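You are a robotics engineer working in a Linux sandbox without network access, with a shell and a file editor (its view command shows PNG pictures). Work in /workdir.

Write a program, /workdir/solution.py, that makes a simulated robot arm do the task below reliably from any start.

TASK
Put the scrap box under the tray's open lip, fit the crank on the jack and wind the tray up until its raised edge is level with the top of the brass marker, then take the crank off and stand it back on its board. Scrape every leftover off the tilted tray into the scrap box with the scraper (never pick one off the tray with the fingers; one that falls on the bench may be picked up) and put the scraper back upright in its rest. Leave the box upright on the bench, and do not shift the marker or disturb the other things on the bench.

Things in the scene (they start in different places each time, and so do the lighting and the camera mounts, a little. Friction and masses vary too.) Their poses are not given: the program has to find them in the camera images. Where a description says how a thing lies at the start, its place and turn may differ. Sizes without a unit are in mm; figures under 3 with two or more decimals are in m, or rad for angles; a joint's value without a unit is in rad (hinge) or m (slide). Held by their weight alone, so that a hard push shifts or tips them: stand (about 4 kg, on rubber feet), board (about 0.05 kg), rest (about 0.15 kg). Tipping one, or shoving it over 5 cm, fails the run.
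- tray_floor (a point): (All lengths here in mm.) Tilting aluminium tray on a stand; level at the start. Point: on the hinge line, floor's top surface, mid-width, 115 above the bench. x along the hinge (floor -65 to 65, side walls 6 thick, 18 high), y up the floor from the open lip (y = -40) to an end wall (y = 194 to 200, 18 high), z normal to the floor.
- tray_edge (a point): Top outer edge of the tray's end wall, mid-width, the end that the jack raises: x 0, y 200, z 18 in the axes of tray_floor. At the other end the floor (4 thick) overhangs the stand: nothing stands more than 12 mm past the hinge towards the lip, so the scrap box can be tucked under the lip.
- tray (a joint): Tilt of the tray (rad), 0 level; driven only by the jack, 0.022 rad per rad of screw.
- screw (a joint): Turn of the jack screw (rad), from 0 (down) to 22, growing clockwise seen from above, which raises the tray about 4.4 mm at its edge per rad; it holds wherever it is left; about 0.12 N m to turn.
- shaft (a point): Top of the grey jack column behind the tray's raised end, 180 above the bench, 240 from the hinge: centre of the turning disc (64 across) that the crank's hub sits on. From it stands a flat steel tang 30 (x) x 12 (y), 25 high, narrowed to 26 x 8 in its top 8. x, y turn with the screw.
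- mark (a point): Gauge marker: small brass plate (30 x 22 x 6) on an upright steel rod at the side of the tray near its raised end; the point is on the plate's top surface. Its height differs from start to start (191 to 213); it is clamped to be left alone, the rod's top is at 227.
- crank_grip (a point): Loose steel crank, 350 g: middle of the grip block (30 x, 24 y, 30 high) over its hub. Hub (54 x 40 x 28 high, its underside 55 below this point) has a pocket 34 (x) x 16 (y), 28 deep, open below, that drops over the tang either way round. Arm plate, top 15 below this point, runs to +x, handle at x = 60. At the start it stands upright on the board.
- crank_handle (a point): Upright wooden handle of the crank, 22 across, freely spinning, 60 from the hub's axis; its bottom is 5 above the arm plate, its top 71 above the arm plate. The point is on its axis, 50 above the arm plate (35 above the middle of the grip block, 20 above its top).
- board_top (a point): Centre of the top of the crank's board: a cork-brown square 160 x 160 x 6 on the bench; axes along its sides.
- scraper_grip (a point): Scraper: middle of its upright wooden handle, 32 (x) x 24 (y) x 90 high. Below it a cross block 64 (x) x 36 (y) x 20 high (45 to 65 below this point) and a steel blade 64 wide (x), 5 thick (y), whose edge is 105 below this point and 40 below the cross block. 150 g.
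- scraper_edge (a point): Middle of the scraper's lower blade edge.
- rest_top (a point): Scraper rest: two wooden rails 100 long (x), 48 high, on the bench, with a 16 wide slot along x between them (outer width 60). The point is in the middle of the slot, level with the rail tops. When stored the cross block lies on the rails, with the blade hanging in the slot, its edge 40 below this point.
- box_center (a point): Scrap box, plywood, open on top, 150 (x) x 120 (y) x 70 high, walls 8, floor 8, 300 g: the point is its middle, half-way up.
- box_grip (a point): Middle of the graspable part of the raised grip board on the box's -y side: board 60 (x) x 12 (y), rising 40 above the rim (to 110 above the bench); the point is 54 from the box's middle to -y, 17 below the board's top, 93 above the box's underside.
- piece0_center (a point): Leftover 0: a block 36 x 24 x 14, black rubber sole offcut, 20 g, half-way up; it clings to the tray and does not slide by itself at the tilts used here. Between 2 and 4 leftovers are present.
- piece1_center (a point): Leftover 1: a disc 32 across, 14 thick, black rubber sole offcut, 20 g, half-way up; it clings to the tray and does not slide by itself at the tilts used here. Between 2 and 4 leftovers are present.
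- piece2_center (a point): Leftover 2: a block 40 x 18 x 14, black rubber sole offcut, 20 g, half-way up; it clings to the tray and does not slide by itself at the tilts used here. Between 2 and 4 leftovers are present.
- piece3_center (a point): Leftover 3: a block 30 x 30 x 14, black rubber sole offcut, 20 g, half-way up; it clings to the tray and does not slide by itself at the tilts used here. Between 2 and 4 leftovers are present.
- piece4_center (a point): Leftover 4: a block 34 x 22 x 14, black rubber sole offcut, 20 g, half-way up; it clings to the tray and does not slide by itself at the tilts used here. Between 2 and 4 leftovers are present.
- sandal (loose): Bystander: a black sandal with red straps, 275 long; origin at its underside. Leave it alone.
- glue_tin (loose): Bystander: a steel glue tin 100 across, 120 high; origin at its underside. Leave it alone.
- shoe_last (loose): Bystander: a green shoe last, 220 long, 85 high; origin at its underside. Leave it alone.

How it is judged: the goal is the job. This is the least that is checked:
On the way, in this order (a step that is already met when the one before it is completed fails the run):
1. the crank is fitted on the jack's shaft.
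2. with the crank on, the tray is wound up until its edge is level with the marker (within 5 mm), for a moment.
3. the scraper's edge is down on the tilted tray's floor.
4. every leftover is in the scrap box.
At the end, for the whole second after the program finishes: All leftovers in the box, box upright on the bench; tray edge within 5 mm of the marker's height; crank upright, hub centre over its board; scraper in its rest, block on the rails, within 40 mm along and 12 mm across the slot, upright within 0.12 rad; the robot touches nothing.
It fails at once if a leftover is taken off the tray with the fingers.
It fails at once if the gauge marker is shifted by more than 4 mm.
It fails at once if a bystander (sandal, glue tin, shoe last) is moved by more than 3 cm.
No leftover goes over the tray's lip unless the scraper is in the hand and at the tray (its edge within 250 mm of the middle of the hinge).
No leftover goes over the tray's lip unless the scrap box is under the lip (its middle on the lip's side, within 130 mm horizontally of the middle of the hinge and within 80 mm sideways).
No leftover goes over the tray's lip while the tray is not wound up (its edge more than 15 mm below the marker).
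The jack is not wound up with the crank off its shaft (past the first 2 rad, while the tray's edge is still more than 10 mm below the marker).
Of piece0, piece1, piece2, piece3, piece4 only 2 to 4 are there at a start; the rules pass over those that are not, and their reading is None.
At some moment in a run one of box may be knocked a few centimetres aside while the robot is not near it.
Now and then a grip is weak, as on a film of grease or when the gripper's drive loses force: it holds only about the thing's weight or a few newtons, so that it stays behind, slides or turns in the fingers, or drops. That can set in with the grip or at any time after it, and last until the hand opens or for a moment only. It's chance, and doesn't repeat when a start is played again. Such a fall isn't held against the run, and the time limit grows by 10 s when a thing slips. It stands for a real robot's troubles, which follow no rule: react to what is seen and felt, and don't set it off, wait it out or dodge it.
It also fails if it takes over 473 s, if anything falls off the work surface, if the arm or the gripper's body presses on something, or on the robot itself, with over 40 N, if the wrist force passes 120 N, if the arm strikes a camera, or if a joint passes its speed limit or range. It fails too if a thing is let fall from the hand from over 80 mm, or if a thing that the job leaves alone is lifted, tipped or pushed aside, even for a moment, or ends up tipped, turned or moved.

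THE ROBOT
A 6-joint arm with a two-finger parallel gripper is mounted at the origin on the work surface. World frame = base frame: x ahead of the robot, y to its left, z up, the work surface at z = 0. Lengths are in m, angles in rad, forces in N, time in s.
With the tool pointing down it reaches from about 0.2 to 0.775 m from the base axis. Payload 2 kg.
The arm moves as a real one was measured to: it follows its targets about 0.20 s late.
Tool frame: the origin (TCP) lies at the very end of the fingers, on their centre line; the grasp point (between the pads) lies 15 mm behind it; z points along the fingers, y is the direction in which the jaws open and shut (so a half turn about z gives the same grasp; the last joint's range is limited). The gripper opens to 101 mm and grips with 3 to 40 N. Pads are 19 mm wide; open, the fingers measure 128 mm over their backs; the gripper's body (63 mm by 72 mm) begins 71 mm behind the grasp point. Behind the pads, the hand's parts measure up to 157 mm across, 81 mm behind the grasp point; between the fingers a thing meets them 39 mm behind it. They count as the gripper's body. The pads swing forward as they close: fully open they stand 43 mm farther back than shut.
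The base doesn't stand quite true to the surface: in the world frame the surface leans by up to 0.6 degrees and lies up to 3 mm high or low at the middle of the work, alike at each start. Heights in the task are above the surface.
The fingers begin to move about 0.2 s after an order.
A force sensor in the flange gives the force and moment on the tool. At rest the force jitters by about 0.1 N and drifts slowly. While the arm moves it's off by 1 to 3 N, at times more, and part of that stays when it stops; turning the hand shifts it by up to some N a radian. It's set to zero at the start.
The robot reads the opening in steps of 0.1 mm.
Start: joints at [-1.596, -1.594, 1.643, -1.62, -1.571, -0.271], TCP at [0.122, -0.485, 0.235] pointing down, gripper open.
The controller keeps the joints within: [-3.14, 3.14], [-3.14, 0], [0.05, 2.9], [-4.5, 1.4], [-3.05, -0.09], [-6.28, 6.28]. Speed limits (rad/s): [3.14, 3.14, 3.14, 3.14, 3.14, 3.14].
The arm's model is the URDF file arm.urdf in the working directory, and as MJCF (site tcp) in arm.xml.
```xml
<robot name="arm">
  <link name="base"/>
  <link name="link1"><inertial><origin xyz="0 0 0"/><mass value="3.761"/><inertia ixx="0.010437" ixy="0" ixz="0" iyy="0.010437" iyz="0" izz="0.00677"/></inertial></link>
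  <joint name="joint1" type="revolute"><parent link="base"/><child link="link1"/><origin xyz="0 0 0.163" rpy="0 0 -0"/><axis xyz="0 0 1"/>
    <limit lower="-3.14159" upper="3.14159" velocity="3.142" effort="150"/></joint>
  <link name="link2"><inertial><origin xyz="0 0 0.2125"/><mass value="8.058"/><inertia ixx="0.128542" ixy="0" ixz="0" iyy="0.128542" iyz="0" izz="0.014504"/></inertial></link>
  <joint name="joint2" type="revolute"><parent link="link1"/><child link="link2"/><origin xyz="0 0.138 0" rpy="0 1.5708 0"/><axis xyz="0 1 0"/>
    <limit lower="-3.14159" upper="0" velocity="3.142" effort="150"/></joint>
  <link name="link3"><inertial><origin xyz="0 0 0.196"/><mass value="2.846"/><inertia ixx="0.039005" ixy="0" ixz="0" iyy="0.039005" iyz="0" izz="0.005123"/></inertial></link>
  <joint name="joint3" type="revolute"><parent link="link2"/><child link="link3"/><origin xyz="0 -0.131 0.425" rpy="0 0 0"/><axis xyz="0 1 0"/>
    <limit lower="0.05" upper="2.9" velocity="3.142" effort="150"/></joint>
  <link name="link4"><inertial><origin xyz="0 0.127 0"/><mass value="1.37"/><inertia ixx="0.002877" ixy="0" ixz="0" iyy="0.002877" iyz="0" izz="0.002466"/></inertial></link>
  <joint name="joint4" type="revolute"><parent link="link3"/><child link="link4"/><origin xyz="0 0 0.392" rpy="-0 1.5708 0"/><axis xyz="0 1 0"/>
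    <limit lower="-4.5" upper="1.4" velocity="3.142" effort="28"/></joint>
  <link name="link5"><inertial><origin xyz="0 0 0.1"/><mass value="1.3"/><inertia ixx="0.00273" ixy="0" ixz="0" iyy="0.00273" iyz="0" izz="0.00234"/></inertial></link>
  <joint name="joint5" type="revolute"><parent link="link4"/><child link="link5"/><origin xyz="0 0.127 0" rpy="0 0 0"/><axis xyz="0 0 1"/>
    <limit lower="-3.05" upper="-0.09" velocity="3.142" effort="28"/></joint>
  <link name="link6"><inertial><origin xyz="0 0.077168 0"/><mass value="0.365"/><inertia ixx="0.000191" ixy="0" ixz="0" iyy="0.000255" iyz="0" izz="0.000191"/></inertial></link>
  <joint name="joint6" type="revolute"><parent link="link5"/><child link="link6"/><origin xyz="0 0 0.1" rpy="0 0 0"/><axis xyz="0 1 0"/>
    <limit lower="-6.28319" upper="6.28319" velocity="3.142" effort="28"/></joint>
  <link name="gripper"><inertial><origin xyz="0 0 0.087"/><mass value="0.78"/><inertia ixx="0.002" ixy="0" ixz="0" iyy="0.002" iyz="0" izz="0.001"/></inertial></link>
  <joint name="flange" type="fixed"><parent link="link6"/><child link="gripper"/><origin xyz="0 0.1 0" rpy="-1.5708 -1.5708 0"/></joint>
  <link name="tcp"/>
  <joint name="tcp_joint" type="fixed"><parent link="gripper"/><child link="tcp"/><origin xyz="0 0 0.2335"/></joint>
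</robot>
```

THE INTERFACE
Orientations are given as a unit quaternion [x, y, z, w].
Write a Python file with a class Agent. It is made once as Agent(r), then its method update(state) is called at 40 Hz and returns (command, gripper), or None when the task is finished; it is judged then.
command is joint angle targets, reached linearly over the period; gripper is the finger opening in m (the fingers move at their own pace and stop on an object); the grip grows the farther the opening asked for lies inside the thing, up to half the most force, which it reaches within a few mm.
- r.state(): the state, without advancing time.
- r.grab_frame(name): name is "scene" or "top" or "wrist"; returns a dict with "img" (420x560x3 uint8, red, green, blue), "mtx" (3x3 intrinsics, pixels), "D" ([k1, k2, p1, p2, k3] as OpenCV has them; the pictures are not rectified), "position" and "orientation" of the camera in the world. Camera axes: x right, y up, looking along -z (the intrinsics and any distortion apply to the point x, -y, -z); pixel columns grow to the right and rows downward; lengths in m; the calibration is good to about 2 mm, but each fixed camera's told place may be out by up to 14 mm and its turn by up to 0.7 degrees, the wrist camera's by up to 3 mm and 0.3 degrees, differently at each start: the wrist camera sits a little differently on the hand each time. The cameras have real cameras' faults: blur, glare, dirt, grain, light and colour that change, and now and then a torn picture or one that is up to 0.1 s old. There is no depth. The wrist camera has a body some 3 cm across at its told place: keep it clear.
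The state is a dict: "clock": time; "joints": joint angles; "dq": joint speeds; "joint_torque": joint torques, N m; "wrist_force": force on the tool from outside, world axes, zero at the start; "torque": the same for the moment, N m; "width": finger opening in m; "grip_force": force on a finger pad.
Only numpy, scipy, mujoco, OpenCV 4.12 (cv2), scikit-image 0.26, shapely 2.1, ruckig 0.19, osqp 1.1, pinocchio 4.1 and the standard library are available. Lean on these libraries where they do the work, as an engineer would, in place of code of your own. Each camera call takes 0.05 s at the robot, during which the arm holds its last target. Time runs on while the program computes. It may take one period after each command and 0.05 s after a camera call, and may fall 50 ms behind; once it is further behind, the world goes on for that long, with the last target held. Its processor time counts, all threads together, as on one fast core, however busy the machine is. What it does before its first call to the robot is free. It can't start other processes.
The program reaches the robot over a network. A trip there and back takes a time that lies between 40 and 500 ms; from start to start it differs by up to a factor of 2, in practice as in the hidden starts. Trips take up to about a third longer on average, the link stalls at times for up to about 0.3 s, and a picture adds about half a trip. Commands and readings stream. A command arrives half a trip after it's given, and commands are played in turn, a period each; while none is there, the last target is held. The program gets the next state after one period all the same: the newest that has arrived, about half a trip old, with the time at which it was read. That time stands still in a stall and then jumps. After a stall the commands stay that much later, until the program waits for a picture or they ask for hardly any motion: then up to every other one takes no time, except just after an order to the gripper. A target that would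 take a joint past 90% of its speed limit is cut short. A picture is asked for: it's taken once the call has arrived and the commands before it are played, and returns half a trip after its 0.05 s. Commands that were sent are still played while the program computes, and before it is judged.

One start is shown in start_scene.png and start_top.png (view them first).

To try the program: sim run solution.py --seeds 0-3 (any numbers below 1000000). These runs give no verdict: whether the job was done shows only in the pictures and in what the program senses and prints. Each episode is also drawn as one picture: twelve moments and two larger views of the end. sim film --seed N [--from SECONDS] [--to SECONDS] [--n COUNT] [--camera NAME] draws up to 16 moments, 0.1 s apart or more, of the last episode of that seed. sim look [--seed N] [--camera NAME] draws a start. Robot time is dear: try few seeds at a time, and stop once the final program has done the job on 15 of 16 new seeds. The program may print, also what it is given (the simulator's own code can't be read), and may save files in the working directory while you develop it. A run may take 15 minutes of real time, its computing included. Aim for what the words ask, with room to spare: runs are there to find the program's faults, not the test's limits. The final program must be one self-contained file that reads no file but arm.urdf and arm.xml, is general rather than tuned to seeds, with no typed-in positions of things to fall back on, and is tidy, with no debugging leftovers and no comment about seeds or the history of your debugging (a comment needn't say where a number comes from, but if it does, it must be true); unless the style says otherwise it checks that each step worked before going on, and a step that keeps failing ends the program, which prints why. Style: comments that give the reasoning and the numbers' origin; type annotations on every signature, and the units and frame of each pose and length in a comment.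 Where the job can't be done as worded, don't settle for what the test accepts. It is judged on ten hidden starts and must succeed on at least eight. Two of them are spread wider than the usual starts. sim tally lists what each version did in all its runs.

View /workdir/start_scene.png

View /workdir/start_top.png

```bash
cd /workdir; ls -la; cat arm.xml; sim --help; sim tally; nproc; free -g; python --version
```

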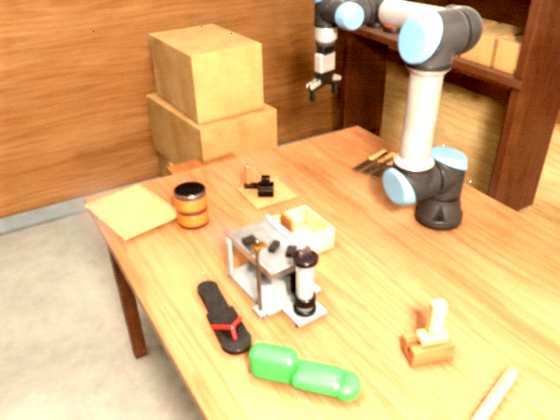

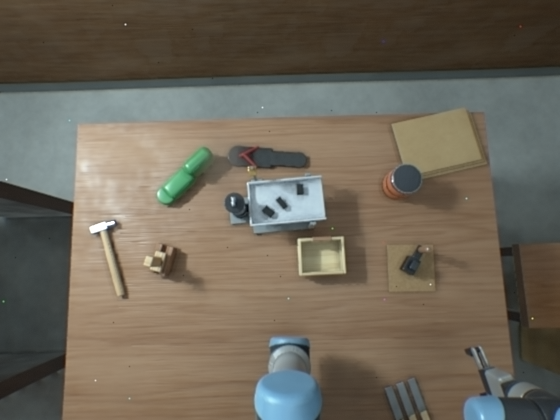

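```text
total 564
drwxr-xr-x  3 agent agent   4096 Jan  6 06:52 .
drwxr-xr-x 23 root  root    4096 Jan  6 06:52 ..
-rw-r--r--  1 agent agent   2854 Jan  1  1970 arm.urdf
-rw-r--r--  1 agent agent   1909 Jan  1  1970 arm.xml
drwxr-xr-x  2 agent agent   4096 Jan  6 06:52 pics
-rw-r--r--  1 agent agent 323632 Jan  1  1970 start_scene.png
-rw-r--r--  1 agent agent 228361 Jan  1  1970 start_top.png
<mujoco model="arm">
  <compiler angle="radian" eulerseq="XYZ"/>
  <worldbody>
    <body name="link1" pos="0 0 0.163" euler="0 0 -0">
      <joint name="joint1" axis="0 0 1" range="-3.14159 3.14159" armature="2.91"/>
      <inertial pos="0 0 0" mass="3.761" fullinertia="0.010437 0.010437 0.00677 0 0 0"/>
      <body name="link2" pos="0 0.138 0" euler="0 1.5708 0">
        <joint name="joint2" axis="0 1 0" range="-3.14159 0" armature="2.91"/>
        <inertial pos="0 0 0.2125" mass="8.058" fullinertia="0.128542 0.128542 0.014504 0 0 0"/>
        <body name="link3" pos="0 -0.131 0.425" euler="0 0 0">
          <joint name="joint3" axis="0 1 0" range="0.05 2.9" armature="2.58"/>
          <inertial pos="0 0 0.196" mass="2.846" fullinertia="0.039005 0.039005 0.005123 0 0 0"/>
          <body name="link4" pos="0 0 0.392" euler="-0 1.5708 0">
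            <joint name="joint4" axis="0 1 0" range="-4.5 1.4" armature="0.302"/>
            <inertial pos="0 0.127 0" mass="1.37" fullinertia="0.002877 0.002877 0.002466 0 0 0"/>
            <body name="link5" pos="0 0.127 0" euler="0 0 0">
              <joint name="joint5" axis="0 0 1" range="-3.05 -0.09" armature="0.297"/>
              <inertial pos="0 0 0.1" mass="1.3" fullinertia="0.00273 0.00273 0.00234 0 0 0"/>
              <body name="link6" pos="0 0 0.1" euler="0 0 0">
                <joint name="joint6" axis="0 1 0" range="-6.28319 6.28319" armature="0.292"/>
                <inertial pos="0 0.077168 0" mass="0.365" fullinertia="0.000191 0.000255 0.000191 0 0 0"/>
                <body name="gripper" pos="0 0.1 0" euler="-1.5708 -1.5708 0">
                  <inertial pos="0 0 0.087" mass="0.78" diaginertia="0.002 0.002 0.001"/>
                  <site name="tcp" pos="0 0 0.2335"/>
                </body>
              </body>
            </body>
          </body>
        </body>
      </body>
    </body>
  </worldbody>
</mujoco>usage: sim [-h] {run,look,film,tally} ...

positional arguments:
  {run,look,film,tally}

options:
  -h, --help            show this help message and exit
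no runs yet
4
               total        used        free      shared  buff/cache   available
Mem:               7           0           6           0           0           7
Swap:              0           0           0
Python 3.13.15
```

```bash
cd /workdir; sim run --help; sim look --help; sim film --help; sim tally --help; ls pics; which sim; python -c "import matplotlib; print(matplotlib.__version__)"; pip list 2>/dev/null
```

```text
usage: sim run [-h] [--seeds SEEDS] [--film] program

positional arguments:
  program

options:
  -h, --help     show this help message and exit
  --seeds SEEDS
  --film
usage: sim look [-h] [--seed SEED] [--camera CAMERA]

options:
  -h, --help       show this help message and exit
  --seed SEED
  --camera CAMERA
usage: sim film [-h] [--seed SEED] [--from START] [--to STOP] [--n N]
                [--camera CAMERA]

options:
  -h, --help       show this help message and exit
  --seed SEED
  --from START
  --to STOP
  --n N
  --camera CAMERA
usage: sim tally [-h] [program]

positional arguments:
  program

options:
  -h, --help  show this help message and exit
/bin/sim
Traceback (most recent call last):
  File "<string>", line 1, in <module>
    import matplotlib; print(matplotlib.__version__)
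    ^^^^^^^^^^^^^^^^^
ModuleNotFoundError: No module named 'matplotlib'
```

```bash
cd /workdir; for s in 0 1 2 3 4 5; do sim look --seed $s --camera top; done; sim look --seed 0 --camera wrist; sim look --seed 0; ls pics
```

```text
picture: /workdir/pics/look_1.png
picture: /workdir/pics/look_2.png
picture: /workdir/pics/look_3.png
picture: /workdir/pics/look_4.png
picture: /workdir/pics/look_5.png
picture: /workdir/pics/look_6.png
picture: /workdir/pics/look_7.png
picture: /workdir/pics/look_8.png
look_1.png
look_2.png
look_3.png
look_4.png
look_5.png
look_6.png
look_7.png
look_8.png
```

```bash
cd /workdir; mkdir -p dev; cat > dev/mont.py <<'E'
import sys,cv2,numpy as np
def mont(files,out,cols=3,scale=1):
    ims=[cv2.imread(f) if isinstance(f,str) else f for f in files]
    ims=[cv2.resize(i,None,fx=scale,fy=scale,interpolation=cv2.INTER_CUBIC) for i in ims]
    h=max(i.shape[0] for i in ims);w=max(i.shape[1] for i in ims)
    rows=(len(ims)+cols-1)//cols
    M=np.zeros((rows*h,cols*w,3),np.uint8)
    for k,i in enumerate(ims): M[k//cols*h:k//cols*h+i.shape[0],k%cols*w:k%cols*w+i.shape[1]]=i
    cv2.imwrite(out,M)
if __name__=='__main__':
    mont(sys.argv[4:],sys.argv[1],int(sys.argv[2]),float(sys.argv[3]))
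E
python dev/mont.py dev/m.png 3 1 pics/look_*.png
```

View /workdir/dev/m.png

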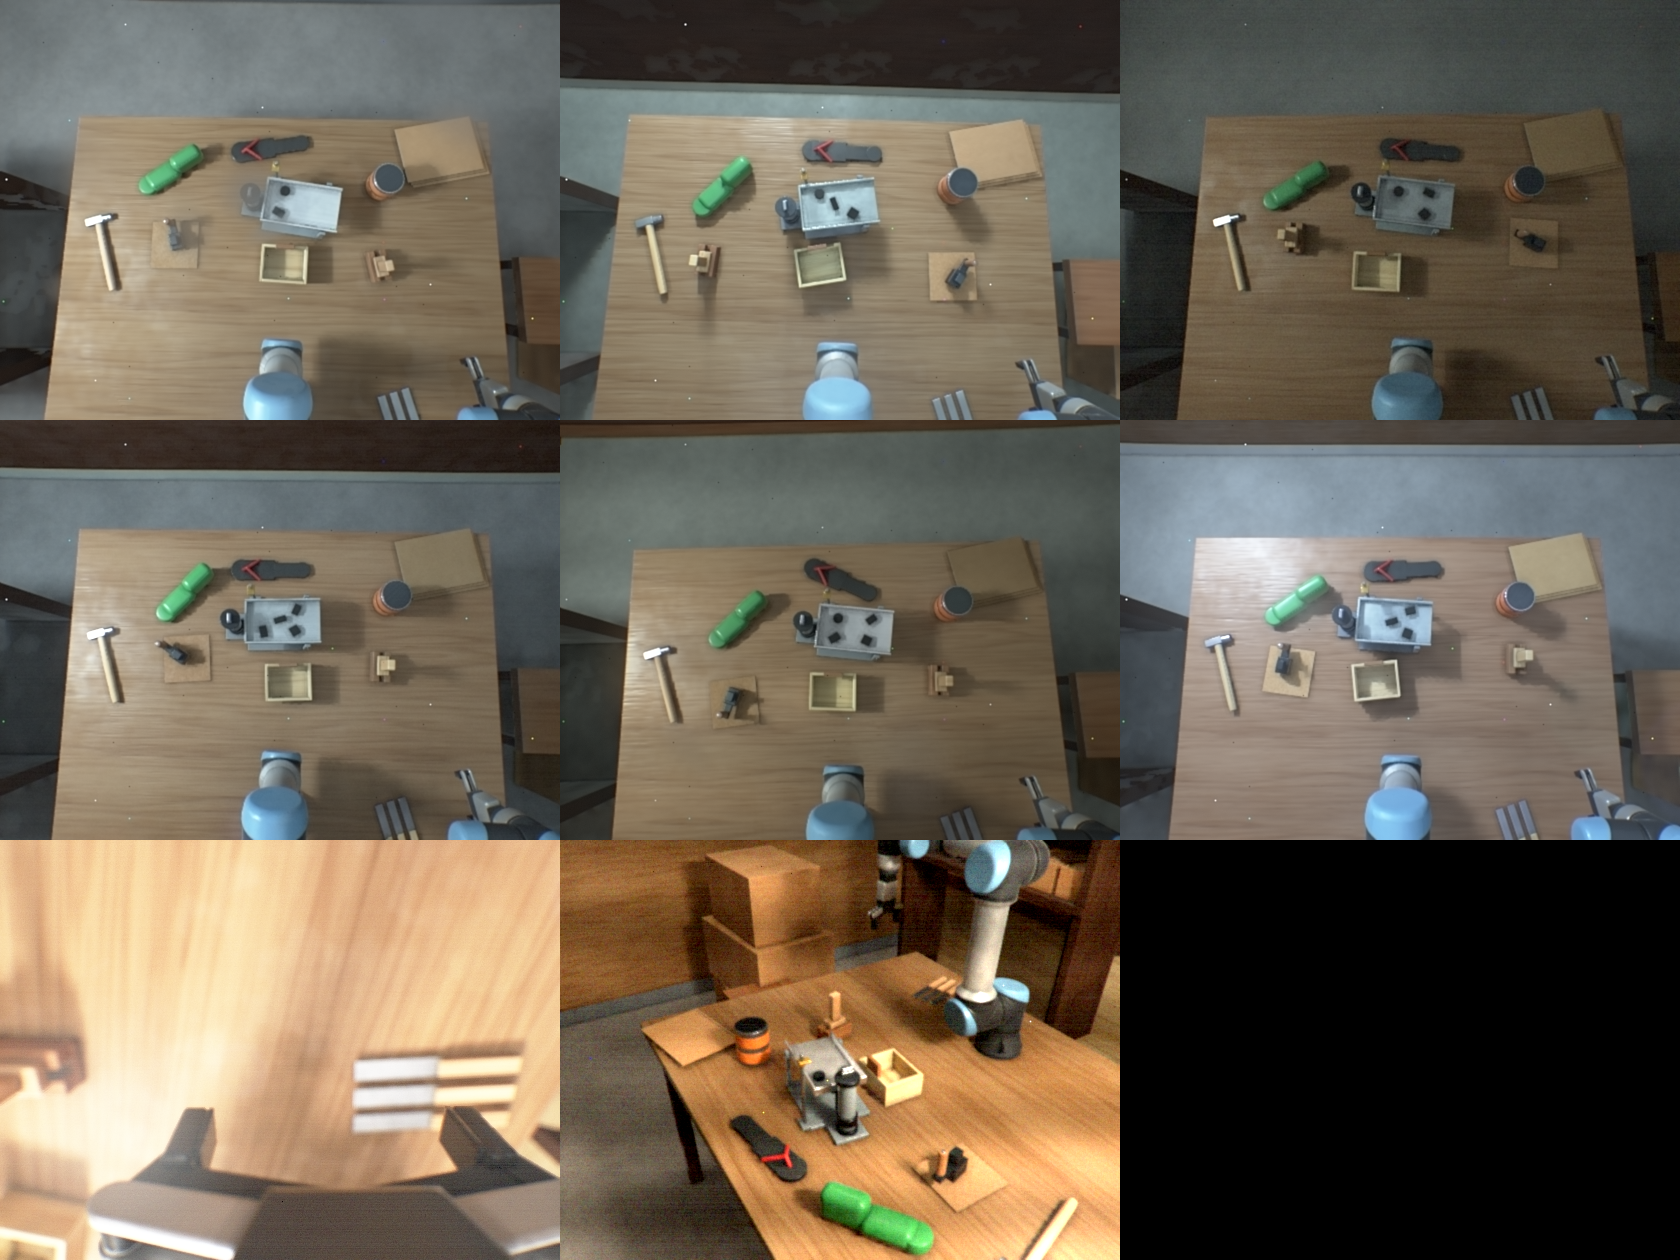

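```bash
cd /workdir; cat > dev/p0.py <<'E'
import numpy as np, pickle, time
class Agent:
    def __init__(s,r):
        s.r=r; s.n=0
        st=r.state(); print(st)
        s.q=np.array(st['joints'])
        out={}
        for c in ['scene','top','wrist']:
            f=r.grab_frame(c); out[c]=f
            print(c,{k:v for k,v in f.items() if k!='img'}, r.state()['clock'])
        out['st']=st
        pickle.dump(out,open('dev/p0.pkl','wb'))
    def update(s,st):
        s.n+=1
        if s.n%4==0: print(s.n,st['clock'],st['width'],st['grip_force'],st['wrist_force'])
        if s.n>80: return None
        return s.q,0.0
E
time sim run dev/p0.py --seeds 0; for s in $(seq 6 29); do sim look --seed $s --camera top >/dev/null; done; python dev/mont.py dev/m.png 5 0.7 $(for i in $(seq 9 32); do echo pics/look_$i.png; done); ls pics
```

View /workdir/dev/m.png

```text
seed 0: ran (5.82 s)
  peaks (forces smoothed over 0.04 s; joint_speed as a share of its limit): {'wrist_N': 0.15, 'joint_speed': 0.0}
  printed:
    {'clock': 0.0, 'joints': array([-1.5963  , -1.5939  ,  1.6434  , -1.6203  , -1.5708  , -0.271308]), 'dq': array([ 2.06710661e-05, -8.46084208e-04, -1.38904533e-03, -1.64129788e-04,
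           -1.33074316e-03,  2.47609676e-04]), 'joint_torque': array([ 2.42208455e-01, -2.14571250e+01, -2.25064021e+01, -2.42273175e+00,
            1.60153380e-02,  9.55105218e-03]), 'wrist_force': array([0., 0., 0.]), 'torque': array([-5.16562912e-05, -7.26820520e-04,  4.39661291e-04]), 'grip_force': 0.0, 'width': 0.100776}
    scene {'mtx': array([[532.35      ,   0.        , 284.86666667],
           [  0.        , 532.35      , 227.        ],
           [  0.        ,   0.        ,   1.        ]]), 'D': array([-0.0055,  0.    ,  0.    ,  0.    ,  0.    ]), 'position': array([1.17894586, 0.96699875, 0.93438604]), 'orientation': array([0.13333673, 0.44112326, 0.85540042, 0.2364777 ])} 0.5
    top {'mtx': array([[373.12333333,   0.        , 279.5       ],
           [  0.        , 373.12333333, 209.5       ],
           [  0.        ,   0.        ,   1.        ]]), 'D': array([-0.05,  0.06,  0.  ,  0.  ,  0.  ]), 'position': array([0.41326196, 0.00789732, 1.28718424]), 'orientation': array([ 0.053997  , -0.05472359, -0.7031193 ,  0.70690374])} 1.2583
    wrist {'mtx': array([[344.56625,   0.     , 283.035  ],
           [  0.     , 344.18125, 212.25625],
           [  0.     ,   0.     ,   1.     ]]), 'D': array([-5.146e-02,  5.475e-02, -4.000e-05,  1.700e-04, -1.769e-02]), 'position': array([ 0.1613565 , -0.56509374,  0.40783445]), 'orientation': array([ 0.02387153, -0.1958845 ,  0.97292885, -0.12028659])} 2.075
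    4 2.1333 0.100776 0.0 [ 0.18827652  0.01059582 -0.03910043]
    8 2.2333 0.100776 0.0 [ 0.06953594  0.15074932 -0.15494696]
    12 2.3417 0.100776 0.0 [ 0.20870286  0.07922502 -0.05059162]
    16 2.4083 0.100776 0.0 [ 0.20324613  0.04129055 -0.18465989]
    20 2.5083 0.100776 0.0 [-0.01530433  0.10327131 -0.10648017]
    24 2.5833 0.100776 0.0 [ 0.29594834  0.12242589 -0.1356849 ]
    28 2.6833 0.100776 0.0 [ 0.11258447 -0.07028815 -0.11259035]
    32 2.825 0.09383999999999999 0.0 [ 0.14661117 -0.06220542 -0.14708416]
    36 2.875 0.089216 0.0 [ 0.15907023 -0.07883686 -0.27112922]
    40 2.975 0.07752 0.0 [ 0.00315835 -0.1845789  -0.09127053]
    44 3.15 0.050184 0.0 [ 0.27771657 -0.08526958 -0.40886462]
    48 3.1833 0.044199999999999996 0.0 [ 0.17593209 -0.08636503 -0.2572499 ]
    52 3.2833 0.030192 0.0 [ 0.00059751 -0.06869474 -0.16349213]
    56 3.375 0.018496 0.0 [ 0.0994116  -0.12917975 -0.17968551]
    60 3.5167 0.000816 0.0 [ 0.02464836 -0.04888234 -0.13661746]
    64 3.6417 -0.0 0.0 [ 0.18150802 -0.12030235 -0.06585501]
    68 3.7417 -0.0 0.0 [ 0.00745014 -0.13169365 -0.00382619]
    72 3.85 -0.0 0.0 [ 0.03618687  0.01557926 -0.08295703]
    76 3.9167 -0.0 0.0 [ 0.10515047  0.01791017 -0.25793325]
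    80 3.975 -0.0 0.0 [ 0.26889499 -0.10599032  0.00390333]
seed 0 drawn, picture: /workdir/pics/film_1_0.png
1 run
film_1_0.png
look_1.png
look_10.png
look_11.png
look_12.png
look_13.png
look_14.png
look_15.png
look_16.png
look_17.png
look_18.png
look_19.png
look_2.png
look_20.png
look_21.png
look_22.png
look_23.png
look_24.png
look_25.png
look_26.png
look_27.png
look_28.png
look_29.png
look_3.png
look_30.png
look_31.png
look_32.png
look_4.png
look_5.png
look_6.png
look_7.png
look_8.png
look_9.png

real	0m11.878s
user	0m0.043s
sys	0m0.017s
```

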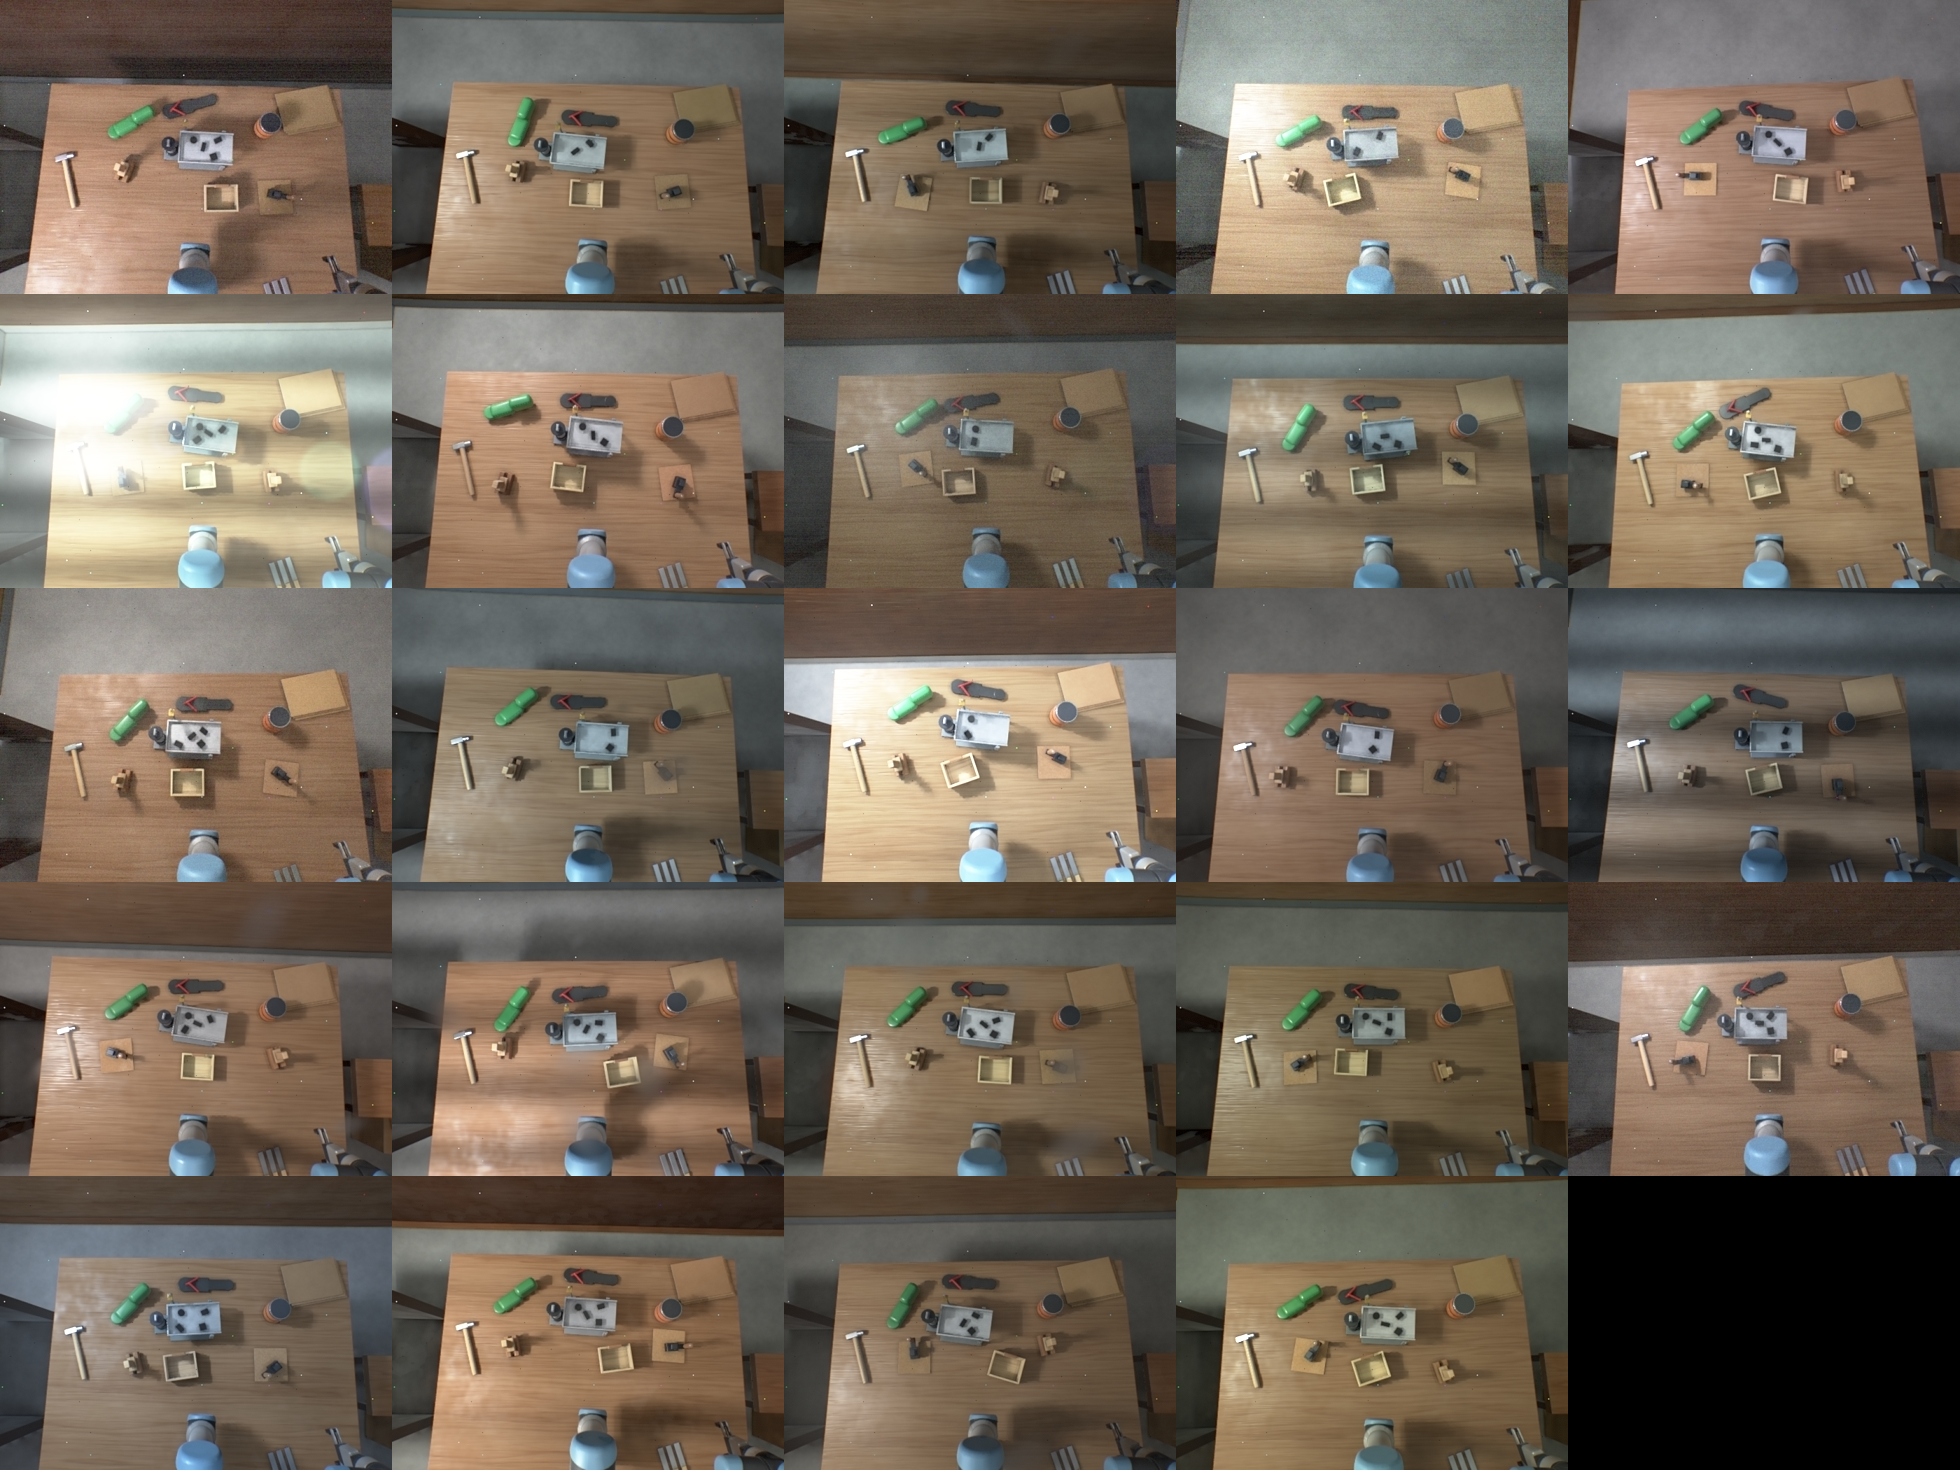

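```bash
cd /workdir; cat > dev/t.py <<'E'
import pickle,mujoco,numpy as np
from scipy.spatial.transform import Rotation as Ro
np.set_printoptions(precision=4,suppress=True)
o=pickle.load(open('dev/p0.pkl','rb'))
m=mujoco.MjModel.from_xml_path('arm.xml');d=mujoco.MjData(m)
d.qpos[:]=o['st']['joints'];mujoco.mj_kinematics(m,d)
p=d.site_xpos[0];R=d.site_xmat[0].reshape(3,3);print(p,R)
w=o['wrist'];print(R.T@(w['position']-p));print(R.T@Ro.from_quat(w['orientation']).as_matrix()@np.diag([1,-1,-1]))
E
python dev/t.py
```

View /workdir/pics/film_1_0.png

```text
[ 0.1217 -0.485   0.235 ] [[ 0.2433 -0.9699 -0.    ]
 [-0.9699 -0.2433  0.    ]
 [-0.      0.     -1.    ]]
[ 0.0874 -0.019  -0.1728]
[[ 0.0001 -0.9221 -0.3869]
 [ 1.      0.0003 -0.0006]
 [ 0.0007 -0.3869  0.9221]]
```

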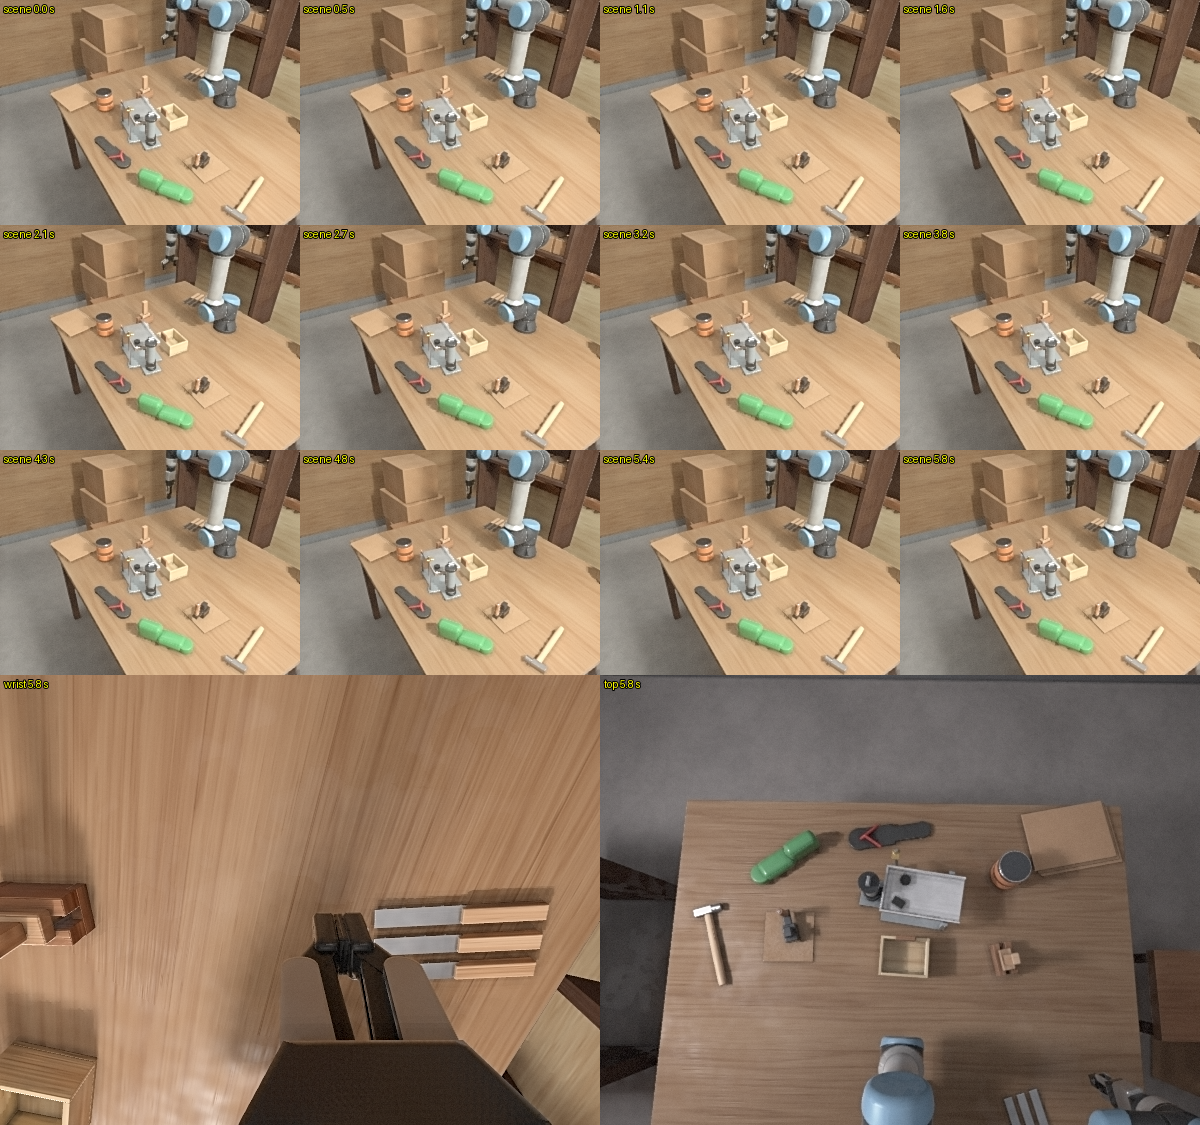

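```bash
cd /workdir; cat > dev/core.py <<'E'
import numpy as np, pickle, mujoco, cv2
from scipy.spatial.transform import Rotation as Ro
DT=0.025
m=mujoco.MjModel.from_xml_path('arm.xml');d=mujoco.MjData(m)
def fk(q):
    d.qpos[:]=q;mujoco.mj_kinematics(m,d);return d.site_xpos[0].copy(),d.site_xmat[0].reshape(3,3).copy()
def ik(p,R,q):
    q=q.copy();jp=np.zeros((3,6));jr=np.zeros((3,6))
    for i in range(30):
        a,B=fk(q);e=np.r_[p-a,Ro.from_matrix(R@B.T).as_rotvec()]
        if np.abs(e).max()<1e-6:break
        mujoco.mj_comPos(m,d);mujoco.mj_jacSite(m,d,jp,jr,0)
        q+=np.linalg.solve(np.vstack([jp,jr]),e)
    return q
def rot(yaw,pitch=0):
    return Ro.from_euler('ZYX',[yaw,pitch,np.pi]).as_matrix()
class Base:
    def __init__(s,r):
        s.r=r;s.st=r.state();s.q=np.array(s.st['joints']);s.g=0.101;s.x=np.r_[fk(s.q)[0],s.q[0]-s.q[5],0];s.out=[];s.log=[];s.gen=s.run()
    def update(s,st):
        s.st=st;s.log.append((st,s.q.copy()))
        try: next(s.gen)
        except StopIteration: return None
        return s.q,s.g
    def move(s,x,v=0.3):
        x=np.array(x,float);a=s.x.copy();T=max(0.5,1.9*np.linalg.norm(x[:3]-a[:3])/v/1.3,1.9*np.abs(x[3:]-a[3:]).max()/2.0);n=int(T/DT)
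        for i in range(1,n+1):
            t=i/n;u=t**3*(10-15*t+6*t*t);s.x=a+(x-a)*u;s.q=ik(s.x[:3],rot(*s.x[3:]),s.q);yield
    def wait(s,T):
        for i in range(int(T/DT)):yield
    def snap(s,tag,c='wrist'):
        f=s.r.grab_frame(c);f['tag']=tag;f['cam']=c;f['q']=s.q.copy();f['st']=s.r.state();s.out.append(f)
    def look(s,tag,pt,dist,yaw,pitch=0):
        R=rot(yaw,pitch);ray=R@np.array([-np.sin(.27),0,np.cos(.27)]);cam=np.array(pt)-dist*ray;p=cam-R@np.array([.0874,-.019,-.1728])
        yield from s.move([*p,yaw,pitch]);yield from s.wait(.5);s.snap(tag)
E
cat > dev/t.py <<'E'
import pickle,numpy as np
from scipy.spatial.transform import Rotation as Ro
np.set_printoptions(precision=3,suppress=True)
o=pickle.load(open('dev/p0.pkl','rb'))['top']
R=Ro.from_quat(o['orientation']).as_matrix()@np.diag([1,-1,-1])
for n,u,z in [('tray',(301,205),.115),('shaft',(251,194),.18),('mark',(275,166),.2),('box',(284,264),.05),('board',(175,245),0),('rest',(381,265),.05)]:
    r=R@np.linalg.solve(o['mtx'],[*u,1]);print(n,o['position']+r*(z-o['position'][2])/r[2])
E
python dev/t.py
```

```text
tray [ 0.61  -0.061  0.115]
shaft [0.632 0.094 0.18 ]
mark [0.714 0.021 0.2  ]
box [ 0.424 -0.009  0.05 ]
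board [0.487 0.366 0.   ]
rest [ 0.423 -0.327  0.05 ]
```

```bash
cd /workdir; cat dev/core.py > dev/p1.py; cat >> dev/p1.py <<'E'
class Agent(Base):
    def run(s):
        s.snap('top','top');s.snap('scene','scene')
        pi=np.pi
        yield from s.move([.3,-.4,.40,-pi,0])
        for y in(-.28,0,.28):
            yield from s.move([.40,y,.42,-pi,0]);yield from s.wait(.5);s.snap('survey')
        for yaw in(-pi,-pi/2,0): yield from s.look('crank',[.487,.366,.04],.33,yaw)
        for yaw in(0,-pi/2,-pi,-1.5*pi): yield from s.look('shaft',[.632,.094,.19],.28,yaw)
        yield from s.look('mark',[.70,.03,.19],.28,-pi,-.5)
        for yaw in(-pi,-pi/2): yield from s.look('tray',[.61,-.06,.115],.36,yaw)
        for yaw in(-pi/2,-pi): yield from s.look('box',[.424,-.009,.07],.38,yaw)
        for yaw in(-pi,-pi/2,0): yield from s.look('rest',[.423,-.327,.07],.33,yaw)
        for g in (.08,.06,.04,.024,.012,0):
            s.g=g;yield from s.wait(1.2);s.snap('grip')
        pickle.dump((s.out,s.log),open('dev/p1.pkl','wb'))
E
time sim run dev/p1.py --seeds 0; cat > dev/t.py <<'E'
import pickle,sys,cv2
sys.path.insert(0,'dev');from mont import mont
o,l=pickle.load(open('dev/p1.pkl','rb'))
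I=[f['img'][...,::-1].copy() for f in o]
mont(I[2:14],'dev/m.png',3,1.15);mont(I[14:],'dev/m2.png',3,1.15)
E
python dev/t.py
```

View /workdir/dev/m.png

View /workdir/dev/m2.png

```text
seed 0: stopped at 31.12 s: the force at the wrist passed 120 N (31.12 s)
  peaks (forces smoothed over 0.04 s; joint_speed as a share of its limit): {'wrist_N': 178.09, 'joint_speed': 0.79}
seed 0 drawn, picture: /workdir/pics/film_2_0.png
1 run

real	0m45.330s
user	0m0.040s
sys	0m0.012s
Traceback (most recent call last):
  File "/workdir/dev/t.py", line 3, in <module>
    o,l=pickle.load(open('dev/p1.pkl','rb'))
                    ~~~~^^^^^^^^^^^^^^^^^^^
FileNotFoundError: [Errno 2] No such file or directory: 'dev/p1.pkl'
```

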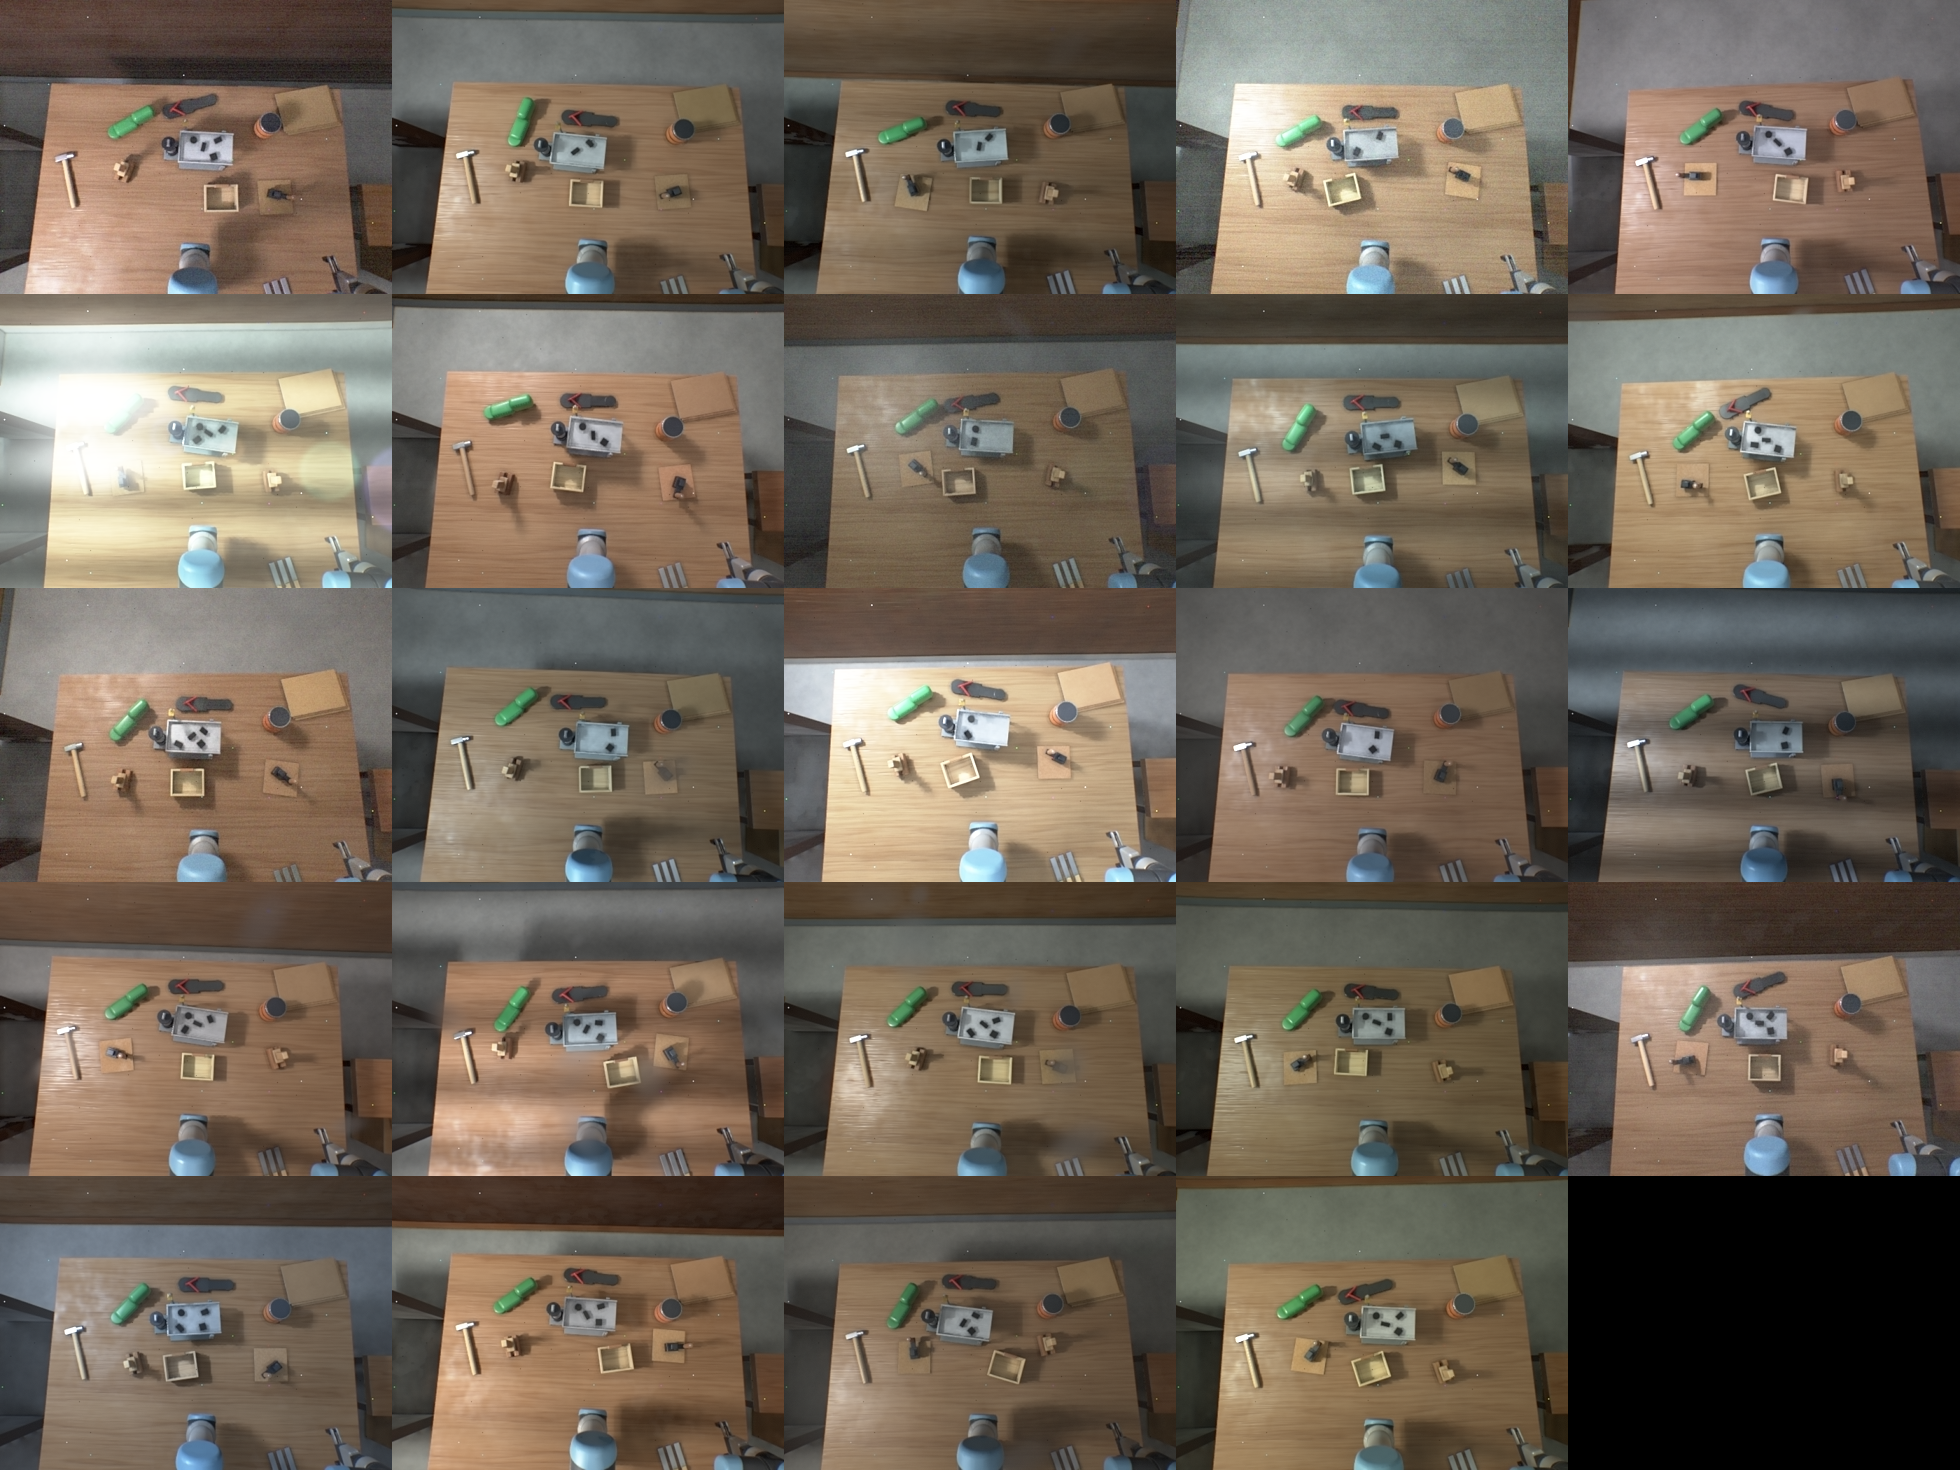

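```text
The path /workdir/dev/m2.png does not exist. Please provide a valid path.
```

View /workdir/pics/film_2_0.png

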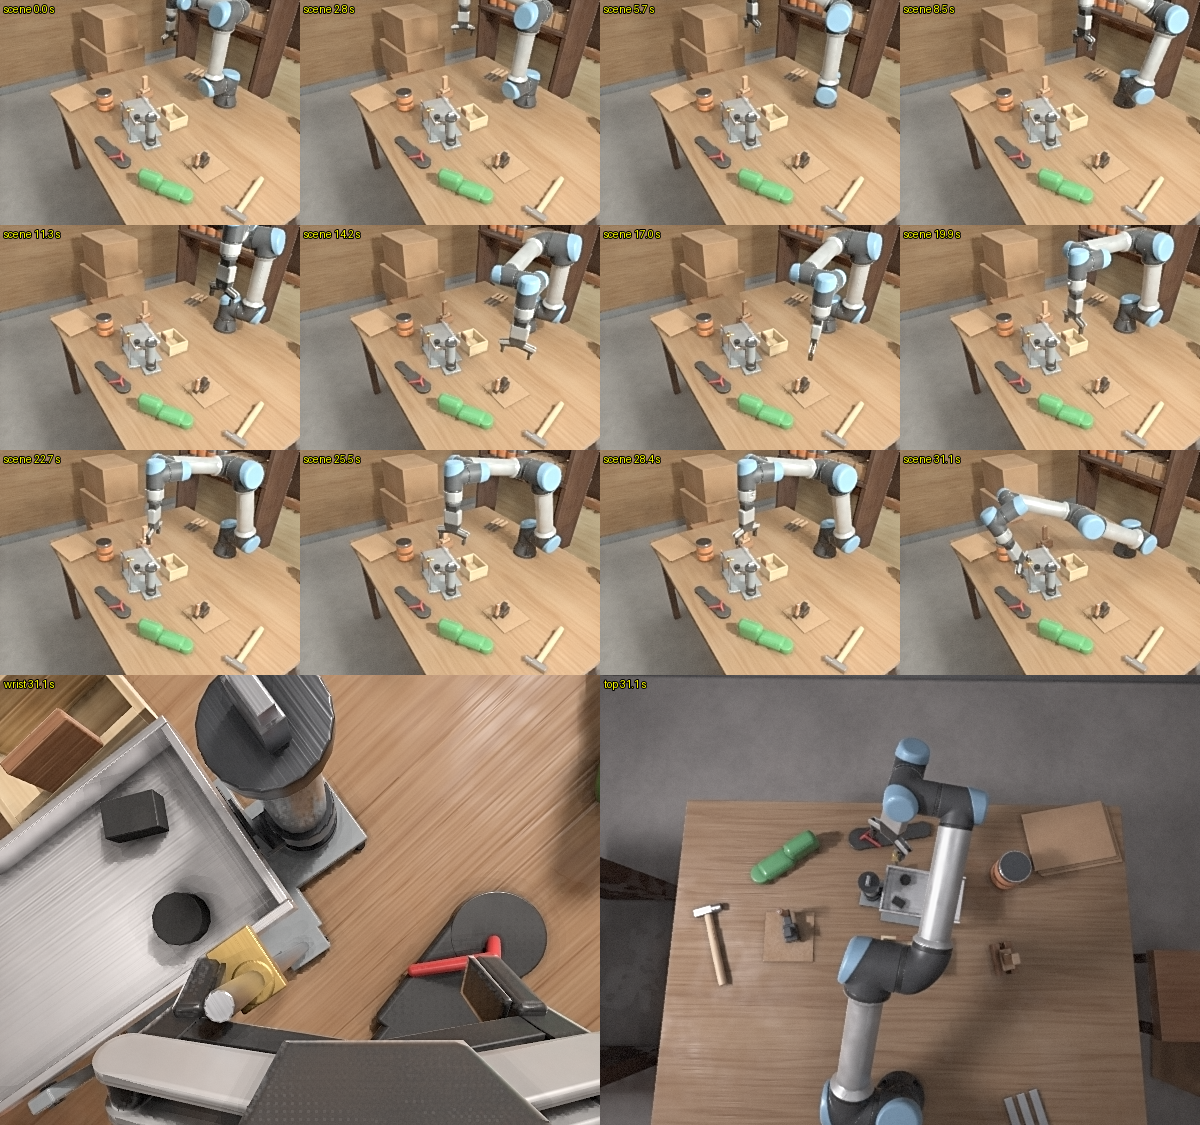

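```bash
cd /workdir; sed -i 's/.28,-pi,-.5)/.32,-pi,.5)/' dev/p1.py; cat > dev/dry.py <<'E'
import sys,importlib.util,numpy as np
sp=importlib.util.spec_from_file_location('a',sys.argv[1]);a=importlib.util.module_from_spec(sp);sp.loader.exec_module(a)
class R:
    def state(s):return {'joints':np.array([-1.596, -1.594, 1.643, -1.62, -1.571, -0.271])}
    def grab_frame(s,c):print(np.round(g.x,3),np.round(g.q,2));return {}
g=a.Agent(R());Q=[]
while (c:=g.update({})) is not None:Q.append(c[0].copy())
print(len(Q)/40,np.abs(np.diff(Q,axis=0)).max(0)*40)
E
python dev/dry.py dev/p1.py
```

```text
[ 0.122 -0.485  0.235 -1.325  0.   ] [-1.6  -1.59  1.64 -1.62 -1.57 -0.27]
[ 0.122 -0.485  0.235 -1.325  0.   ] [-1.6  -1.59  1.64 -1.62 -1.57 -0.27]
[ 0.4   -0.28   0.42  -3.142  0.   ] [-0.89 -1.54  1.1  -1.13 -1.57  2.25]
[ 0.4    0.     0.42  -3.142  0.   ] [-0.34 -1.75  1.29 -1.12 -1.57  2.8 ]
[ 0.4    0.28   0.42  -3.142  0.   ] [ 0.33 -1.54  1.1  -1.13 -1.57  3.47]
[ 0.486  0.385  0.185 -3.142  0.   ] [ 0.45 -1.29  1.43 -1.71 -1.57  3.59]
[ 0.468  0.365  0.185 -1.571  0.   ] [ 0.44 -1.36  1.51 -1.72 -1.57  2.01]
[0.488 0.347 0.185 0.    0.   ] [ 0.39 -1.34  1.49 -1.72 -1.57  0.39]
[0.619 0.075 0.287 0.    0.   ] [-0.1  -1.28  1.16 -1.44 -1.57 -0.1 ]
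[ 0.613  0.107  0.287 -1.571  0.   ] [-0.04 -1.29  1.16 -1.44 -1.57  1.53]
[ 0.645  0.113  0.287 -3.142  0.   ] [-0.03 -1.2   1.04 -1.41 -1.57  3.11]
[ 0.651  0.081  0.287 -4.712  0.   ] [-0.08 -1.2   1.04 -1.41 -1.57  4.63]
[ 0.637  0.049  0.31  -3.142  0.5  ] [-0.18 -1.61  1.7  -2.15 -1.48  2.98]
[ 0.601 -0.041  0.289 -3.142  0.   ] [-0.29 -1.34  1.22 -1.45 -1.57  2.85]
[ 0.591 -0.069  0.289 -1.571  0.   ] [-0.34 -1.36  1.24 -1.46 -1.57  1.23]
[ 0.405 -0.023  0.263 -1.571  0.   ] [-0.39 -1.83  1.77 -1.51 -1.57  1.18]
[ 0.41   0.01   0.263 -3.142  0.   ] [-0.31 -1.82  1.76 -1.52 -1.57  2.83]
[ 0.422 -0.308  0.215 -3.142  0.   ] [-0.89 -1.53  1.63 -1.67 -1.57  2.25]
[ 0.404 -0.328  0.215 -1.571  0.   ] [-0.94 -1.54  1.64 -1.67 -1.57  0.63]
[ 0.424 -0.346  0.215  0.     0.   ] [-0.93 -1.48  1.57 -1.67 -1.57 -0.93]
[ 0.424 -0.346  0.215  0.     0.   ] [-0.93 -1.48  1.57 -1.67 -1.57 -0.93]
[ 0.424 -0.346  0.215  0.     0.   ] [-0.93 -1.48  1.57 -1.67 -1.57 -0.93]
[ 0.424 -0.346  0.215  0.     0.   ] [-0.93 -1.48  1.57 -1.67 -1.57 -0.93]
[ 0.424 -0.346  0.215  0.     0.   ] [-0.93 -1.48  1.57 -1.67 -1.57 -0.93]
[ 0.424 -0.346  0.215  0.     0.   ] [-0.93 -1.48  1.57 -1.67 -1.57 -0.93]
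[ 0.424 -0.346  0.215  0.     0.   ] [-0.93 -1.48  1.57 -1.67 -1.57 -0.93]
41.8 [0.97250675 1.09669696 1.80092666 2.59195914 0.65967666 2.41209709]
```

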